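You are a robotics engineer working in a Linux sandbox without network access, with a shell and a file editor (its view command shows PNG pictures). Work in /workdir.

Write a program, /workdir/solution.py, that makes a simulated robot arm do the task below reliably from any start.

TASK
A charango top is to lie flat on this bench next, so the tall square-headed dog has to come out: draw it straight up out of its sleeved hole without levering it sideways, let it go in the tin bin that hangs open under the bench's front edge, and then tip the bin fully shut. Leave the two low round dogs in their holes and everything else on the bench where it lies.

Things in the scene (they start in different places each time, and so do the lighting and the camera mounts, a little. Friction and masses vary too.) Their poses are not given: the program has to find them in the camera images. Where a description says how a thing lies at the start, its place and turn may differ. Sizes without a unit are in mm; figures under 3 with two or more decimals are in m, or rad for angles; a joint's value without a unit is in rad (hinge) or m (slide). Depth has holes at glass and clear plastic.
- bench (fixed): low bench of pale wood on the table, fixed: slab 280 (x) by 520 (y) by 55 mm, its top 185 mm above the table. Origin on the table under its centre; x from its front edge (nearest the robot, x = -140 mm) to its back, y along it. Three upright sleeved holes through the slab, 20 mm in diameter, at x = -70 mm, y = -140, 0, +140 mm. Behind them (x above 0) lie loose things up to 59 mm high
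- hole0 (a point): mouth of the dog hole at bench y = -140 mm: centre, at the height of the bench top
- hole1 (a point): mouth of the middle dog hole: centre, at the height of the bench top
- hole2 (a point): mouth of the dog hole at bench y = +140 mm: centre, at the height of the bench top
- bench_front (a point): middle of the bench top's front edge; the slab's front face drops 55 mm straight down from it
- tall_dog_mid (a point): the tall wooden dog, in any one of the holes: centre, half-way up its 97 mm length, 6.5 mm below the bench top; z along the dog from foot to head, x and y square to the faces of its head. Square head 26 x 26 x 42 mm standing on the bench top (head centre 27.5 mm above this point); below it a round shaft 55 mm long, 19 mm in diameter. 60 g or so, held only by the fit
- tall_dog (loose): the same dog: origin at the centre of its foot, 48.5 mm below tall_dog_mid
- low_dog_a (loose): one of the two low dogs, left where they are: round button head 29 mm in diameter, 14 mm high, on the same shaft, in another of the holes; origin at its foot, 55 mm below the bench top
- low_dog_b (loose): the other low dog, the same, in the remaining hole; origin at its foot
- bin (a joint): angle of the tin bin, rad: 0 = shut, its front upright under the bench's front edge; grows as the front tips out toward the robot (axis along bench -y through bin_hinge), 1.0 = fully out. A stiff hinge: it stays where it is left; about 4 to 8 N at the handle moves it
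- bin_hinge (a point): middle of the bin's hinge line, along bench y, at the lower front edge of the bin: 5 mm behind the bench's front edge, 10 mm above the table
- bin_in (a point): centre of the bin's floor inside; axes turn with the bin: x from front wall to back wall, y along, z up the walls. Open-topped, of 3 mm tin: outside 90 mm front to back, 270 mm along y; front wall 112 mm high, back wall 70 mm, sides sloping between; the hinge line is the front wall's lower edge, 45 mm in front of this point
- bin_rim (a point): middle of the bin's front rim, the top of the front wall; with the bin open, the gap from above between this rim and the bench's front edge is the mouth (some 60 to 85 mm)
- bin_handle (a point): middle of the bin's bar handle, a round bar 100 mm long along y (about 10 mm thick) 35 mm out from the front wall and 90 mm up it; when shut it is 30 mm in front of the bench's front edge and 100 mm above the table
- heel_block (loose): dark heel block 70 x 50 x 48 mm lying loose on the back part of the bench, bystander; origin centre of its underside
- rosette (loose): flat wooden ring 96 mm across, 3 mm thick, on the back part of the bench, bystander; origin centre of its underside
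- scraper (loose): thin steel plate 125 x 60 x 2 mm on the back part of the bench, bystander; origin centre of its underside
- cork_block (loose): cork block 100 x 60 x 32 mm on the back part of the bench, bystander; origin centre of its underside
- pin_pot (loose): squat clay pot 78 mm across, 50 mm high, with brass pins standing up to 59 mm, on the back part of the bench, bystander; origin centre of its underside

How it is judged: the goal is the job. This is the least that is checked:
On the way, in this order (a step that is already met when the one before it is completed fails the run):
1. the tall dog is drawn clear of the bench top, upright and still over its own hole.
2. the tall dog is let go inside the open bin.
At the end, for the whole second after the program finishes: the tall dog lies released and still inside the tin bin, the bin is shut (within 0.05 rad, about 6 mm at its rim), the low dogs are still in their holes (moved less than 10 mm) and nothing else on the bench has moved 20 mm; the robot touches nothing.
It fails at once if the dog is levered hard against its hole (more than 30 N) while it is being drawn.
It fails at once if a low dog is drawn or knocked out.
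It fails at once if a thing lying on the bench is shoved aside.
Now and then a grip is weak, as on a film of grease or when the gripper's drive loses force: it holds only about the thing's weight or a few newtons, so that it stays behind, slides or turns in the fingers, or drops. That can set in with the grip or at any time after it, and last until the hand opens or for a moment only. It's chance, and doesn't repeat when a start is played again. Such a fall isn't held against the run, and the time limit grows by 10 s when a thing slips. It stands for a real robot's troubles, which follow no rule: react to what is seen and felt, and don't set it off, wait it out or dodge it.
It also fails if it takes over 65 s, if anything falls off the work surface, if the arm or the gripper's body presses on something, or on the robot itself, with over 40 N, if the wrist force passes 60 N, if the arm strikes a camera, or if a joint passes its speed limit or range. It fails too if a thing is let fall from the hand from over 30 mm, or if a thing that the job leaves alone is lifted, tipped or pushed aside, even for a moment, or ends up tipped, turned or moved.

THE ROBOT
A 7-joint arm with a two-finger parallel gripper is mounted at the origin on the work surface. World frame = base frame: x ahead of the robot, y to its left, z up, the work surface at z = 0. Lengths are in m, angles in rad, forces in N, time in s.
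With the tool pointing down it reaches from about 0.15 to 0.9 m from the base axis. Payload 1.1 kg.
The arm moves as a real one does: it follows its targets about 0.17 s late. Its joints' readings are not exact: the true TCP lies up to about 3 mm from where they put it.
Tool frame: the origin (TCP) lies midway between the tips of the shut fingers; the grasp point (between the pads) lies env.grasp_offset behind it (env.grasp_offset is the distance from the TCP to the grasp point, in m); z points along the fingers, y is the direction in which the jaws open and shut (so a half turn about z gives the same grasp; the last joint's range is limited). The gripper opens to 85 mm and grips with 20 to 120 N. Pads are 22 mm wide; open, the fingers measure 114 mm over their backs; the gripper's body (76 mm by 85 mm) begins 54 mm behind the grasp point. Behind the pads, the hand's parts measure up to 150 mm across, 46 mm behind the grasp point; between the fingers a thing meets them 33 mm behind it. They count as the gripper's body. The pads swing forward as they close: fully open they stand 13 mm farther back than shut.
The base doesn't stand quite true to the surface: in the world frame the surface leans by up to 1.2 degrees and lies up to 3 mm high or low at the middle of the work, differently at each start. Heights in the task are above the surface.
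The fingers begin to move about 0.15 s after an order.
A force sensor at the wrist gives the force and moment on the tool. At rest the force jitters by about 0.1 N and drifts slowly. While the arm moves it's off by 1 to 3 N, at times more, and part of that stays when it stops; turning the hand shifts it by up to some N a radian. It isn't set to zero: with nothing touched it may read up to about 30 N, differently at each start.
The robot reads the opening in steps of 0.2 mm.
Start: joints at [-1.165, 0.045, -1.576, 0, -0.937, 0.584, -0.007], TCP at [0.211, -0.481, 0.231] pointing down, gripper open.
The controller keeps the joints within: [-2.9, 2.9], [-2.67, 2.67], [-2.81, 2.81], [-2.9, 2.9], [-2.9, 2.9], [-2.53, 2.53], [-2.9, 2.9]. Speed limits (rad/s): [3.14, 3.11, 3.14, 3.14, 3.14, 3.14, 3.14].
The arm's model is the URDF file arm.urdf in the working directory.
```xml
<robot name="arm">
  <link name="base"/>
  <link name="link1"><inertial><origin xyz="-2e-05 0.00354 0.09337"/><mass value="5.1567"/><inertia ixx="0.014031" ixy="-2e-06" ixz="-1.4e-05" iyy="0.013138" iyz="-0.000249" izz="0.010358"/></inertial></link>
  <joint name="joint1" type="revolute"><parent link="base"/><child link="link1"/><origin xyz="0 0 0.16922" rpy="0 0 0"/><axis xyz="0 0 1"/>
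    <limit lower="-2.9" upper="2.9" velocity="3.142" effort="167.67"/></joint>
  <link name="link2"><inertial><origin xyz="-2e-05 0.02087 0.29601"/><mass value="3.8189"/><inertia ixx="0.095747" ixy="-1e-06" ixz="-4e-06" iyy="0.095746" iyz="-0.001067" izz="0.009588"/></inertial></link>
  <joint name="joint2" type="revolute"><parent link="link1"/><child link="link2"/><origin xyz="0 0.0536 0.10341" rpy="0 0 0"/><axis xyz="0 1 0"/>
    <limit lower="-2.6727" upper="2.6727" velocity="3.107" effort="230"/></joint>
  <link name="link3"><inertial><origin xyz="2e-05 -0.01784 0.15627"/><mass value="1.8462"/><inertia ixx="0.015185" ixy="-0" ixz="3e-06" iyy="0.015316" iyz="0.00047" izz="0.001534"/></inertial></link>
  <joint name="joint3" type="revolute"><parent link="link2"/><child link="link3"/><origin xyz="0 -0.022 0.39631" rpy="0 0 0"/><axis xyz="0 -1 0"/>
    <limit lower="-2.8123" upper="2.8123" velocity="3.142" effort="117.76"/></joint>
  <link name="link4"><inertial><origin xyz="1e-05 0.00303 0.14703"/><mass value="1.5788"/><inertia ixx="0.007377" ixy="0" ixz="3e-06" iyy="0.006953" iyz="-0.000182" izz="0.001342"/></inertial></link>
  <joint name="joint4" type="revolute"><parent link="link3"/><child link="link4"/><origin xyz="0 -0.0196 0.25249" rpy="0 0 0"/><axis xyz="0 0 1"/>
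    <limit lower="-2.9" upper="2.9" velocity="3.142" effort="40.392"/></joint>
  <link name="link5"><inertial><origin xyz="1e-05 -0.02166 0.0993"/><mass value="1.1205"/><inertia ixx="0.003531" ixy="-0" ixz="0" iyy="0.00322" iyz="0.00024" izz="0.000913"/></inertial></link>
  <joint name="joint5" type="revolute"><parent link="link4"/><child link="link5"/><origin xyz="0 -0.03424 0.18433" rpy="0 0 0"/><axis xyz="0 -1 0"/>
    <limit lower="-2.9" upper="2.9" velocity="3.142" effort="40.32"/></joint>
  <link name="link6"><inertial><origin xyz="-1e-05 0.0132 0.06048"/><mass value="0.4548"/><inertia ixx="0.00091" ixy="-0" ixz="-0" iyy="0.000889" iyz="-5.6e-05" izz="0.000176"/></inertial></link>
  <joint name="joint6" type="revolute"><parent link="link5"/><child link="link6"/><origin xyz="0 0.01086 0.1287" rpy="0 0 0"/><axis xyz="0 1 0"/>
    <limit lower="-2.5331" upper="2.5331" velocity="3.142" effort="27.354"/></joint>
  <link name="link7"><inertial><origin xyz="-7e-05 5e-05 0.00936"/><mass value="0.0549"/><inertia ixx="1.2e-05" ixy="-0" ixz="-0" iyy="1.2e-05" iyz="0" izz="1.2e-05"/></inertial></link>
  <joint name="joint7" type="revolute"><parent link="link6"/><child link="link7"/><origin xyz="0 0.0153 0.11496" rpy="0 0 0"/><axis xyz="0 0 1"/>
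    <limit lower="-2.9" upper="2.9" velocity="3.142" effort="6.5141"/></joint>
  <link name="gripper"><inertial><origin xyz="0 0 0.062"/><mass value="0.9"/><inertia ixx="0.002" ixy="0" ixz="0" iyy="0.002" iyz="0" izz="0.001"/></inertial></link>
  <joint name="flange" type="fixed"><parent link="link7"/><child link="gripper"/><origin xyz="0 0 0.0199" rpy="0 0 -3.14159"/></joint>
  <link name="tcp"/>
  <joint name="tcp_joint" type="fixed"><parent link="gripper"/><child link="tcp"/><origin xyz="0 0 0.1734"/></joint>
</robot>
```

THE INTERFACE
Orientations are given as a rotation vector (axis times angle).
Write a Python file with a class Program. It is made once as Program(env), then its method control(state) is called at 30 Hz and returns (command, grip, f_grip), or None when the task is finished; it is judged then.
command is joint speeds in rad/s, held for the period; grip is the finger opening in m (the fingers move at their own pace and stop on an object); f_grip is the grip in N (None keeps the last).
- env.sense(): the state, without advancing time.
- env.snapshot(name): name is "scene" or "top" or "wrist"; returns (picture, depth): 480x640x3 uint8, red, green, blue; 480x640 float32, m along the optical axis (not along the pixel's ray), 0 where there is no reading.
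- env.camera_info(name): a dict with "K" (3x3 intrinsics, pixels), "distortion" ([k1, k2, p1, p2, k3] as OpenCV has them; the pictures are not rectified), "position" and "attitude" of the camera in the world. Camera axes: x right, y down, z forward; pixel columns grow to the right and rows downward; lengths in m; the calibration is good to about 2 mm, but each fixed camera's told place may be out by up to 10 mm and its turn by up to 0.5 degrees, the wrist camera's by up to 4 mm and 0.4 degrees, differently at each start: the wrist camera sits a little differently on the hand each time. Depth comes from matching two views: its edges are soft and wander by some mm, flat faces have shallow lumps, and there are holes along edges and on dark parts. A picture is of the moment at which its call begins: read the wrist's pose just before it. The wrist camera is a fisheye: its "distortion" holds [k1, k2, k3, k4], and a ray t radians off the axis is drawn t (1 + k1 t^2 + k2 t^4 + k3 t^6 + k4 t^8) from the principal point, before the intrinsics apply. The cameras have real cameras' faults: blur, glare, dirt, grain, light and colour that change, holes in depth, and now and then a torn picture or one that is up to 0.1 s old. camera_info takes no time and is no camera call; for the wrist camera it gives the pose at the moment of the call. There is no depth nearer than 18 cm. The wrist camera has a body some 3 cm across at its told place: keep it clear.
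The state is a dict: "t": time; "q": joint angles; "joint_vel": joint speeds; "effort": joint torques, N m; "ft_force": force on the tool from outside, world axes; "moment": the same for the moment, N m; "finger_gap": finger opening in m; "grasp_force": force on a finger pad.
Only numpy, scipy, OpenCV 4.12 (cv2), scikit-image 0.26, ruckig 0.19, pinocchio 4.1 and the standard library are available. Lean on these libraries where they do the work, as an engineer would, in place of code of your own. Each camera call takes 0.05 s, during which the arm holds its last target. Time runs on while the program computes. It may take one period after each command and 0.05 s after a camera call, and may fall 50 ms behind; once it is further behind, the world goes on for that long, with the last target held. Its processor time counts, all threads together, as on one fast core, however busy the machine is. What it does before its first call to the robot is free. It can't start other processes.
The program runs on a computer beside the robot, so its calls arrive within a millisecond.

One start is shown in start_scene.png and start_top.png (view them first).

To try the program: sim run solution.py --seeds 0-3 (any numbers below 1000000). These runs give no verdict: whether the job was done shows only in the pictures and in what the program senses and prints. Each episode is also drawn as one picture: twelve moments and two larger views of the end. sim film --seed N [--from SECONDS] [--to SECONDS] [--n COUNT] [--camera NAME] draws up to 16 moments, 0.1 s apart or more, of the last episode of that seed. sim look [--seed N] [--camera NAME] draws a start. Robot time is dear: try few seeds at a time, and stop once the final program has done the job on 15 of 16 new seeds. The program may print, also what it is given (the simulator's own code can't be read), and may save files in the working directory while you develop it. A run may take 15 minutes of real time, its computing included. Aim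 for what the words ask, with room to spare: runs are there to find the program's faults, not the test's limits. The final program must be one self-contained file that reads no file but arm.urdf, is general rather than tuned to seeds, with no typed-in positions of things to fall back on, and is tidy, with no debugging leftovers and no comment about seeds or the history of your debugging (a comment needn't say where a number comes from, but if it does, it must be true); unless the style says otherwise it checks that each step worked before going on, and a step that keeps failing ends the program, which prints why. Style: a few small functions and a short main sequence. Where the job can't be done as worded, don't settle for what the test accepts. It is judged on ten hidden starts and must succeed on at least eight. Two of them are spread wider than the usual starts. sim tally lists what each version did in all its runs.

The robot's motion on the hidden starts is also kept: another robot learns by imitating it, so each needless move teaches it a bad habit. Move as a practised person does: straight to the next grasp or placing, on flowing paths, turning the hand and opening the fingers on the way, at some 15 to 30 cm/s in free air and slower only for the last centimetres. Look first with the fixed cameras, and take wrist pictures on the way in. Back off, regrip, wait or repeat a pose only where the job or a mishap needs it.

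View /workdir/start_scene.png

View /workdir/start_top.png

```bash
cd /workdir; ls -la; sim --help; sim run --help; sim look --help; sim film --help; nproc; python -V; cat arm.urdf | head -50
```

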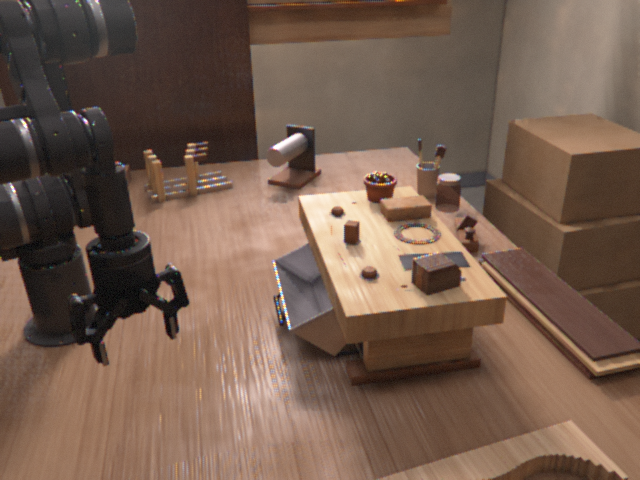

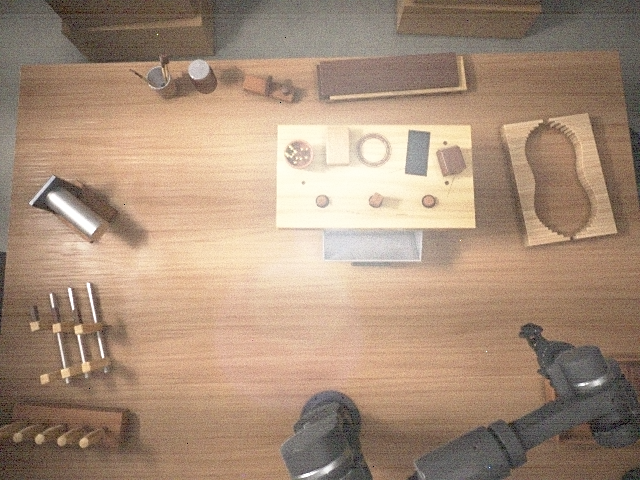

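```text
total 1084
drwxr-xr-x  3 agent agent   4096 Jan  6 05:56 .
drwxr-xr-x 23 root  root    4096 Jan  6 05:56 ..
-rw-r--r--  1 agent agent   3468 Jan  1  1970 arm.urdf
drwxr-xr-x  2 agent agent   4096 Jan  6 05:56 pics
-rw-r--r--  1 agent agent 454853 Jan  1  1970 start_scene.png
-rw-r--r--  1 agent agent 632288 Jan  1  1970 start_top.png
usage: sim [-h] {run,look,film,tally} ...

positional arguments:
  {run,look,film,tally}

options:
  -h, --help            show this help message and exit
usage: sim run [-h] [--seeds SEEDS] [--film] program

positional arguments:
  program

options:
  -h, --help     show this help message and exit
  --seeds SEEDS
  --film
usage: sim look [-h] [--seed SEED] [--camera CAMERA]

options:
  -h, --help       show this help message and exit
  --seed SEED
  --camera CAMERA
usage: sim film [-h] [--seed SEED] [--from START] [--to STOP] [--n N]
                [--camera CAMERA]

options:
  -h, --help       show this help message and exit
  --seed SEED
  --from START
  --to STOP
  --n N
  --camera CAMERA
4
Python 3.13.15
<robot name="arm">
  <link name="base"/>
  <link name="link1"><inertial><origin xyz="-2e-05 0.00354 0.09337"/><mass value="5.1567"/><inertia ixx="0.014031" ixy="-2e-06" ixz="-1.4e-05" iyy="0.013138" iyz="-0.000249" izz="0.010358"/></inertial></link>
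  <joint name="joint1" type="revolute"><parent link="base"/><child link="link1"/><origin xyz="0 0 0.16922" rpy="0 0 0"/><axis xyz="0 0 1"/>
    <limit lower="-2.9" upper="2.9" velocity="3.142" effort="167.67"/></joint>
  <link name="link2"><inertial><origin xyz="-2e-05 0.02087 0.29601"/><mass value="3.8189"/><inertia ixx="0.095747" ixy="-1e-06" ixz="-4e-06" iyy="0.095746" iyz="-0.001067" izz="0.009588"/></inertial></link>
  <joint name="joint2" type="revolute"><parent link="link1"/><child link="link2"/><origin xyz="0 0.0536 0.10341" rpy="0 0 0"/><axis xyz="0 1 0"/>
    <limit lower="-2.6727" upper="2.6727" velocity="3.107" effort="230"/></joint>
  <link name="link3"><inertial><origin xyz="2e-05 -0.01784 0.15627"/><mass value="1.8462"/><inertia ixx="0.015185" ixy="-0" ixz="3e-06" iyy="0.015316" iyz="0.00047" izz="0.001534"/></inertial></link>
  <joint name="joint3" type="revolute"><parent link="link2"/><child link="link3"/><origin xyz="0 -0.022 0.39631" rpy="0 0 0"/><axis xyz="0 -1 0"/>
    <limit lower="-2.8123" upper="2.8123" velocity="3.142" effort="117.76"/></joint>
  <link name="link4"><inertial><origin xyz="1e-05 0.00303 0.14703"/><mass value="1.5788"/><inertia ixx="0.007377" ixy="0" ixz="3e-06" iyy="0.006953" iyz="-0.000182" izz="0.001342"/></inertial></link>
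  <joint name="joint4" type="revolute"><parent link="link3"/><child link="link4"/><origin xyz="0 -0.0196 0.25249" rpy="0 0 0"/><axis xyz="0 0 1"/>
    <limit lower="-2.9" upper="2.9" velocity="3.142" effort="40.392"/></joint>
  <link name="link5"><inertial><origin xyz="1e-05 -0.02166 0.0993"/><mass value="1.1205"/><inertia ixx="0.003531" ixy="-0" ixz="0" iyy="0.00322" iyz="0.00024" izz="0.000913"/></inertial></link>
  <joint name="joint5" type="revolute"><parent link="link4"/><child link="link5"/><origin xyz="0 -0.03424 0.18433" rpy="0 0 0"/><axis xyz="0 -1 0"/>
    <limit lower="-2.9" upper="2.9" velocity="3.142" effort="40.32"/></joint>
  <link name="link6"><inertial><origin xyz="-1e-05 0.0132 0.06048"/><mass value="0.4548"/><inertia ixx="0.00091" ixy="-0" ixz="-0" iyy="0.000889" iyz="-5.6e-05" izz="0.000176"/></inertial></link>
  <joint name="joint6" type="revolute"><parent link="link5"/><child link="link6"/><origin xyz="0 0.01086 0.1287" rpy="0 0 0"/><axis xyz="0 1 0"/>
    <limit lower="-2.5331" upper="2.5331" velocity="3.142" effort="27.354"/></joint>
  <link name="link7"><inertial><origin xyz="-7e-05 5e-05 0.00936"/><mass value="0.0549"/><inertia ixx="1.2e-05" ixy="-0" ixz="-0" iyy="1.2e-05" iyz="0" izz="1.2e-05"/></inertial></link>
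  <joint name="joint7" type="revolute"><parent link="link6"/><child link="link7"/><origin xyz="0 0.0153 0.11496" rpy="0 0 0"/><axis xyz="0 0 1"/>
    <limit lower="-2.9" upper="2.9" velocity="3.142" effort="6.5141"/></joint>
  <link name="gripper"><inertial><origin xyz="0 0 0.062"/><mass value="0.9"/><inertia ixx="0.002" ixy="0" ixz="0" iyy="0.002" iyz="0" izz="0.001"/></inertial></link>
  <joint name="flange" type="fixed"><parent link="link7"/><child link="gripper"/><origin xyz="0 0 0.0199" rpy="0 0 -3.14159"/></joint>
  <link name="tcp"/>
  <joint name="tcp_joint" type="fixed"><parent link="gripper"/><child link="tcp"/><origin xyz="0 0 0.1734"/></joint>
</robot>
```

```bash
cd /workdir; mkdir -p dev data; cat > dev/probe.py <<'E'
import numpy as np, pickle, time
class Program:
    def __init__(s, env):
        s.env=env
    def control(s, st):
        e=s.env
        d={'state':st,'go':e.grasp_offset}
        for n in ['top','scene','wrist']:
            d[n]=[]
            for k in range(2):
                i=e.camera_info(n); p,z=e.snapshot(n); d[n].append((i,p,z))
        print(st, e.grasp_offset, [a for a in dir(e) if not a.startswith('_')])
        for n in ['top','scene','wrist']: print(n,d[n][0][0])
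        import os
        k=0
        while os.path.exists('data/p%d.pkl'%k): k+=1
        pickle.dump(d,open('data/p%d.pkl'%k,'wb'))
        print('saved',k)
        return None
E
time sim run dev/probe.py --seeds 0-5; ls data pics
```

```text
seed 0: ran (1.6 s)
  peaks (forces smoothed over 0.04 s; joint_speed as a share of its limit): {'wrist_N': 0.03, 'joint_speed': 0.0}
  printed:
    {'t': 0.0, 'q': array([-1.16551822e+00,  4.51864245e-02, -1.57650051e+00,  8.83300456e-05,
           -9.36937262e-01,  5.84348149e-01, -7.46020313e-03]), 'joint_vel': array([-0.00106091, -0.00036744, -0.00030216,  0.00011608,  0.0002756 ,
            0.00101943, -0.00029584]), 'effort': array([-1.48893375e-01, -2.26745753e+01,  2.14531230e+01, -7.20792572e-01,
            1.57059406e+00, -1.79071074e-02,  3.10151429e-02]), 'ft_force': array([  3.17637068,   6.03753379, -10.10856604]), 'moment': array([ 0.19157073, -0.01450219,  0.04981224]), 'grasp_force': 0.0, 'finger_gap': 0.085386} 0.0187 ['Unreachable', 'camera_info', 'grasp_offset', 'sense', 'snapshot']
    top {'K': array([[490.84,   0.  , 316.42],
           [  0.  , 490.84, 217.2 ],
           [  0.  ,   0.  ,   1.  ]]), 'distortion': array([0., 0., 0., 0., 0.]), 'position': array([ 0.35287622, -0.01349786,  1.45056978]), 'attitude': array([-2.11095566,  2.13445455, -0.18215326])}
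    scene {'K': array([[604.5,   0. , 332.2],
           [  0. , 604.5, 239. ],
           [  0. ,   0. ,   1. ]]), 'distortion': array([0.0327, 0.    , 0.    , 0.    , 0.    ]), 'position': array([ 0.30766252, -1.18629495,  0.74662672]), 'attitude': array([-2.02624126,  0.23811241, -0.13614849])}
    wrist {'K': array([[178.73333333,   0.        , 318.51333333],
           [  0.        , 178.73333333, 242.95333333],
           [  0.        ,   0.        ,   1.        ]]), 'distortion': array([ 0.07309, -0.02829,  0.00296, -0.00042]), 'position': array([ 0.25596961, -0.54941259,  0.37279593]), 'attitude': array([ 0.62260639, -2.9724526 , -0.48460943])}
    saved 3
seed 1: ran (1.67 s, 0.07 s of it while the program computed)
  peaks (forces smoothed over 0.04 s; joint_speed as a share of its limit): {'wrist_N': 0.02, 'joint_speed': 0.0}
  printed:
    {'t': 0.0, 'q': array([-1.16550369e+00,  4.52100818e-02, -1.57653583e+00,  5.32839159e-05,
           -9.36927538e-01,  5.84414317e-01, -7.51078516e-03]), 'joint_vel': array([-8.15943458e-04, -3.84788694e-05,  1.63770789e-03,  7.06467828e-04,
           -6.30958852e-05,  5.61042709e-04, -5.63394398e-05]), 'effort': array([ 3.23872471e-01, -2.92746559e+01,  2.14427808e+01, -5.95540707e-01,
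            1.58031660e+00,  4.68994992e-03,  3.05123607e-02]), 'ft_force': array([ 0.88045383, -5.80384854, -2.60792801]), 'moment': array([ 0.01672015, -0.00654268,  0.00508497]), 'grasp_force': 0.0, 'finger_gap': 0.085386} 0.0187 ['Unreachable', 'camera_info', 'grasp_offset', 'sense', 'snapshot']
    top {'K': array([[490.84,   0.  , 316.42],
           [  0.  , 490.84, 217.2 ],
           [  0.  ,   0.  ,   1.  ]]), 'distortion': array([0., 0., 0., 0., 0.]), 'position': array([0.3533604 , 0.01602391, 1.47042753]), 'attitude': array([-2.10869206,  2.15254475, -0.17852937])}
    scene {'K': array([[604.5,   0. , 332.2],
           [  0. , 604.5, 239. ],
           [  0. ,   0. ,   1. ]]), 'distortion': array([0.0327, 0.    , 0.    , 0.    , 0.    ]), 'position': array([ 0.32423123, -1.19962707,  0.72208693]), 'attitude': array([-2.0112928 ,  0.22080065, -0.12404858])}
    wrist {'K': array([[178.73333333,   0.        , 318.51333333],
           [  0.        , 178.73333333, 242.95333333],
           [  0.        ,   0.        ,   1.        ]]), 'distortion': array([ 0.07309, -0.02829,  0.00296, -0.00042]), 'position': array([ 0.25596276, -0.54941672,  0.37279304]), 'attitude': array([ 0.62258807, -2.97245105, -0.48459998])}
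    saved 0
seed 2: ran (1.6 s)
  peaks (forces smoothed over 0.04 s; joint_speed as a share of its limit): {'wrist_N': 0.07, 'joint_speed': 0.0}
  printed:
    {'t': 0.0, 'q': array([-1.16545571e+00,  4.52074884e-02, -1.57649879e+00,  8.81346976e-05,
           -9.36958209e-01,  5.84436857e-01, -7.49374634e-03]), 'joint_vel': array([ 3.58864759e-04,  1.62396593e-04,  6.72093925e-04, -4.53302710e-04,
            1.00494031e-04,  8.36585262e-05,  1.87168154e-04]), 'effort': array([-2.57703415e-01, -2.90933659e+01,  2.68678541e+01, -7.41179714e-01,
            1.58572514e+00, -1.61901217e-02, -5.36061817e-03]), 'ft_force': array([-0.23809206, -2.17208785, -8.68769657]), 'moment': array([ 0.05940768, -0.12412021,  0.02819465]), 'grasp_force': 0.0, 'finger_gap': 0.085386} 0.0187 ['Unreachable', 'camera_info', 'grasp_offset', 'sense', 'snapshot']
    top {'K': array([[490.84,   0.  , 316.42],
           [  0.  , 490.84, 217.2 ],
           [  0.  ,   0.  ,   1.  ]]), 'distortion': array([0., 0., 0., 0., 0.]), 'position': array([0.33860867, 0.00847737, 1.47653629]), 'attitude': array([-2.13863922,  2.11283496, -0.21045312])}
    scene {'K': array([[604.5,   0. , 332.2],
           [  0. , 604.5, 239. ],
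           [  0. ,   0. ,   1. ]]), 'distortion': array([0.0327, 0.    , 0.    , 0.    , 0.    ]), 'position': array([ 0.32225028, -1.17725985,  0.72007199]), 'attitude': array([-2.017106  ,  0.25896921, -0.12007706])}
    wrist {'K': array([[178.73333333,   0.        , 318.51333333],
           [  0.        , 178.73333333, 242.95333333],
           [  0.        ,   0.        ,   1.        ]]), 'distortion': array([ 0.07309, -0.02829,  0.00296, -0.00042]), 'position': array([ 0.2559925 , -0.54945403,  0.37288088]), 'attitude': array([ 0.62262436, -2.97251835, -0.48438411])}
    saved 2
seed 3: ran (1.6 s)
  peaks (forces smoothed over 0.04 s; joint_speed as a share of its limit): {'wrist_N': 0.02, 'joint_speed': 0.0}
  printed:
    {'t': 0.0, 'q': array([-1.16547522e+00,  4.52134261e-02, -1.57654521e+00,  9.08132451e-05,
           -9.36890901e-01,  5.84398326e-01, -7.48566954e-03]), 'joint_vel': array([ 0.00010461,  0.00047382, -0.00014699, -0.00021836, -0.00027413,
           -0.00092443, -0.00028472]), 'effort': array([ -0.45742359, -23.02369731,  21.36943175,  -0.82239261,
             1.52323085,   0.03121078,   0.03751197]), 'ft_force': array([2.86437067, 0.02594925, 0.34067661]), 'moment': array([-0.00454838, -0.04009075,  0.01876672]), 'grasp_force': 0.0, 'finger_gap': 0.085386} 0.0187 ['Unreachable', 'camera_info', 'grasp_offset', 'sense', 'snapshot']
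    top {'K': array([[490.84,   0.  , 316.42],
           [  0.  , 490.84, 217.2 ],
           [  0.  ,   0.  ,   1.  ]]), 'distortion': array([0., 0., 0., 0., 0.]), 'position': array([0.328194  , 0.00474912, 1.46855125]), 'attitude': array([-2.1476777 ,  2.09944216, -0.17959227])}
    scene {'K': array([[604.5,   0. , 332.2],
           [  0. , 604.5, 239. ],
           [  0. ,   0. ,   1. ]]), 'distortion': array([0.0327, 0.    , 0.    , 0.    , 0.    ]), 'position': array([ 0.31139663, -1.18728871,  0.72596384]), 'attitude': array([-2.03191963,  0.21256811, -0.15203969])}
    wrist {'K': array([[178.73333333,   0.        , 318.51333333],
           [  0.        , 178.73333333, 242.95333333],
           [  0.        ,   0.        ,   1.        ]]), 'distortion': array([ 0.07309, -0.02829,  0.00296, -0.00042]), 'position': array([ 0.2559783 , -0.54941317,  0.37279038]), 'attitude': array([ 0.62262108, -2.97245638, -0.48461084])}
    saved 1
seed 4: ran (1.6 s)
  peaks (forces smoothed over 0.04 s; joint_speed as a share of its limit): {'wrist_N': 0.06, 'joint_speed': 0.0}
  printed:
    {'t': 0.0, 'q': array([-1.16549603e+00,  4.52136292e-02, -1.57650552e+00,  9.56933055e-05,
           -9.36921607e-01,  5.84397661e-01, -7.54099597e-03]), 'joint_vel': array([-0.00015704, -0.00027444, -0.00093512,  0.00014865,  0.00053613,
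           -0.00082829, -0.00013924]), 'effort': array([ 2.63084678e-01, -2.94861718e+01,  2.68194811e+01, -6.44765780e-01,
            1.52416646e+00,  4.65434806e-02, -1.35429449e-02]), 'ft_force': array([-7.17126342, -0.63387273, -2.14960854]), 'moment': array([-0.02348056,  0.19037409,  0.05729678]), 'grasp_force': 0.0, 'finger_gap': 0.085386} 0.0187 ['Unreachable', 'camera_info', 'grasp_offset', 'sense', 'snapshot']
    top {'K': array([[490.84,   0.  , 316.42],
           [  0.  , 490.84, 217.2 ],
           [  0.  ,   0.  ,   1.  ]]), 'distortion': array([0., 0., 0., 0., 0.]), 'position': array([0.34966152, 0.00668843, 1.47172244]), 'attitude': array([-2.13274284,  2.11289616, -0.17811138])}
    scene {'K': array([[604.5,   0. , 332.2],
           [  0. , 604.5, 239. ],
           [  0. ,   0. ,   1. ]]), 'distortion': array([0.0327, 0.    , 0.    , 0.    , 0.    ]), 'position': array([ 0.33100055, -1.15664526,  0.75412434]), 'attitude': array([-2.0351019 ,  0.22742572, -0.10153577])}
    wrist {'K': array([[178.73333333,   0.        , 318.51333333],
           [  0.        , 178.73333333, 242.95333333],
           [  0.        ,   0.        ,   1.        ]]), 'distortion': array([ 0.07309, -0.02829,  0.00296, -0.00042]), 'position': array([ 0.25598071, -0.54945512,  0.37287971]), 'attitude': array([ 0.62260316, -2.97251373, -0.4843858 ])}
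    saved 4
seed 5: ran (1.6 s)
  peaks (forces smoothed over 0.04 s; joint_speed as a share of its limit): {'wrist_N': 0.03, 'joint_speed': 0.0}
  printed:
    {'t': 0.0, 'q': array([-1.16547944e+00,  4.51778164e-02, -1.57653371e+00,  4.52566957e-05,
           -9.36921257e-01,  5.84370381e-01, -7.54871828e-03]), 'joint_vel': array([-2.70490428e-04, -6.84811600e-04, -3.54843429e-05,  3.92858193e-05,
            8.44102113e-05, -1.12576206e-03, -3.45187609e-04]), 'effort': array([ -0.19501226, -28.95997503,  21.48170895,  -0.77771379,
             1.58181167,  -0.03369654,   0.04471454]), 'ft_force': array([ 1.35352587, -7.0911376 , -1.3966801 ]), 'moment': array([-0.48543082, -0.05217929, -0.19219141]), 'grasp_force': 0.0, 'finger_gap': 0.085386} 0.0187 ['Unreachable', 'camera_info', 'grasp_offset', 'sense', 'snapshot']
    top {'K': array([[490.84,   0.  , 316.42],
           [  0.  , 490.84, 217.2 ],
           [  0.  ,   0.  ,   1.  ]]), 'distortion': array([0., 0., 0., 0., 0.]), 'position': array([ 3.43415483e-01, -6.59114763e-04,  1.45495416e+00]), 'attitude': array([-2.10756081,  2.14797022, -0.18675226])}
    scene {'K': array([[604.5,   0. , 332.2],
           [  0. , 604.5, 239. ],
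           [  0. ,   0. ,   1. ]]), 'distortion': array([0.0327, 0.    , 0.    , 0.    , 0.    ]), 'position': array([ 0.31601067, -1.2008845 ,  0.72135563]), 'attitude': array([-2.00978569,  0.21397293, -0.15462755])}
    wrist {'K': array([[178.73333333,   0.        , 318.51333333],
           [  0.        , 178.73333333, 242.95333333],
           [  0.        ,   0.        ,   1.        ]]), 'distortion': array([ 0.07309, -0.02829,  0.00296, -0.00042]), 'position': array([ 0.25597329, -0.54941328,  0.37279356]), 'attitude': array([ 0.62260919, -2.9724539 , -0.48460641])}
    saved 5
6 run
data:
p0.pkl
p1.pkl
p2.pkl
p3.pkl
p4.pkl
p5.pkl

pics:

real	0m51.150s
user	0m0.035s
sys	0m0.008s
```

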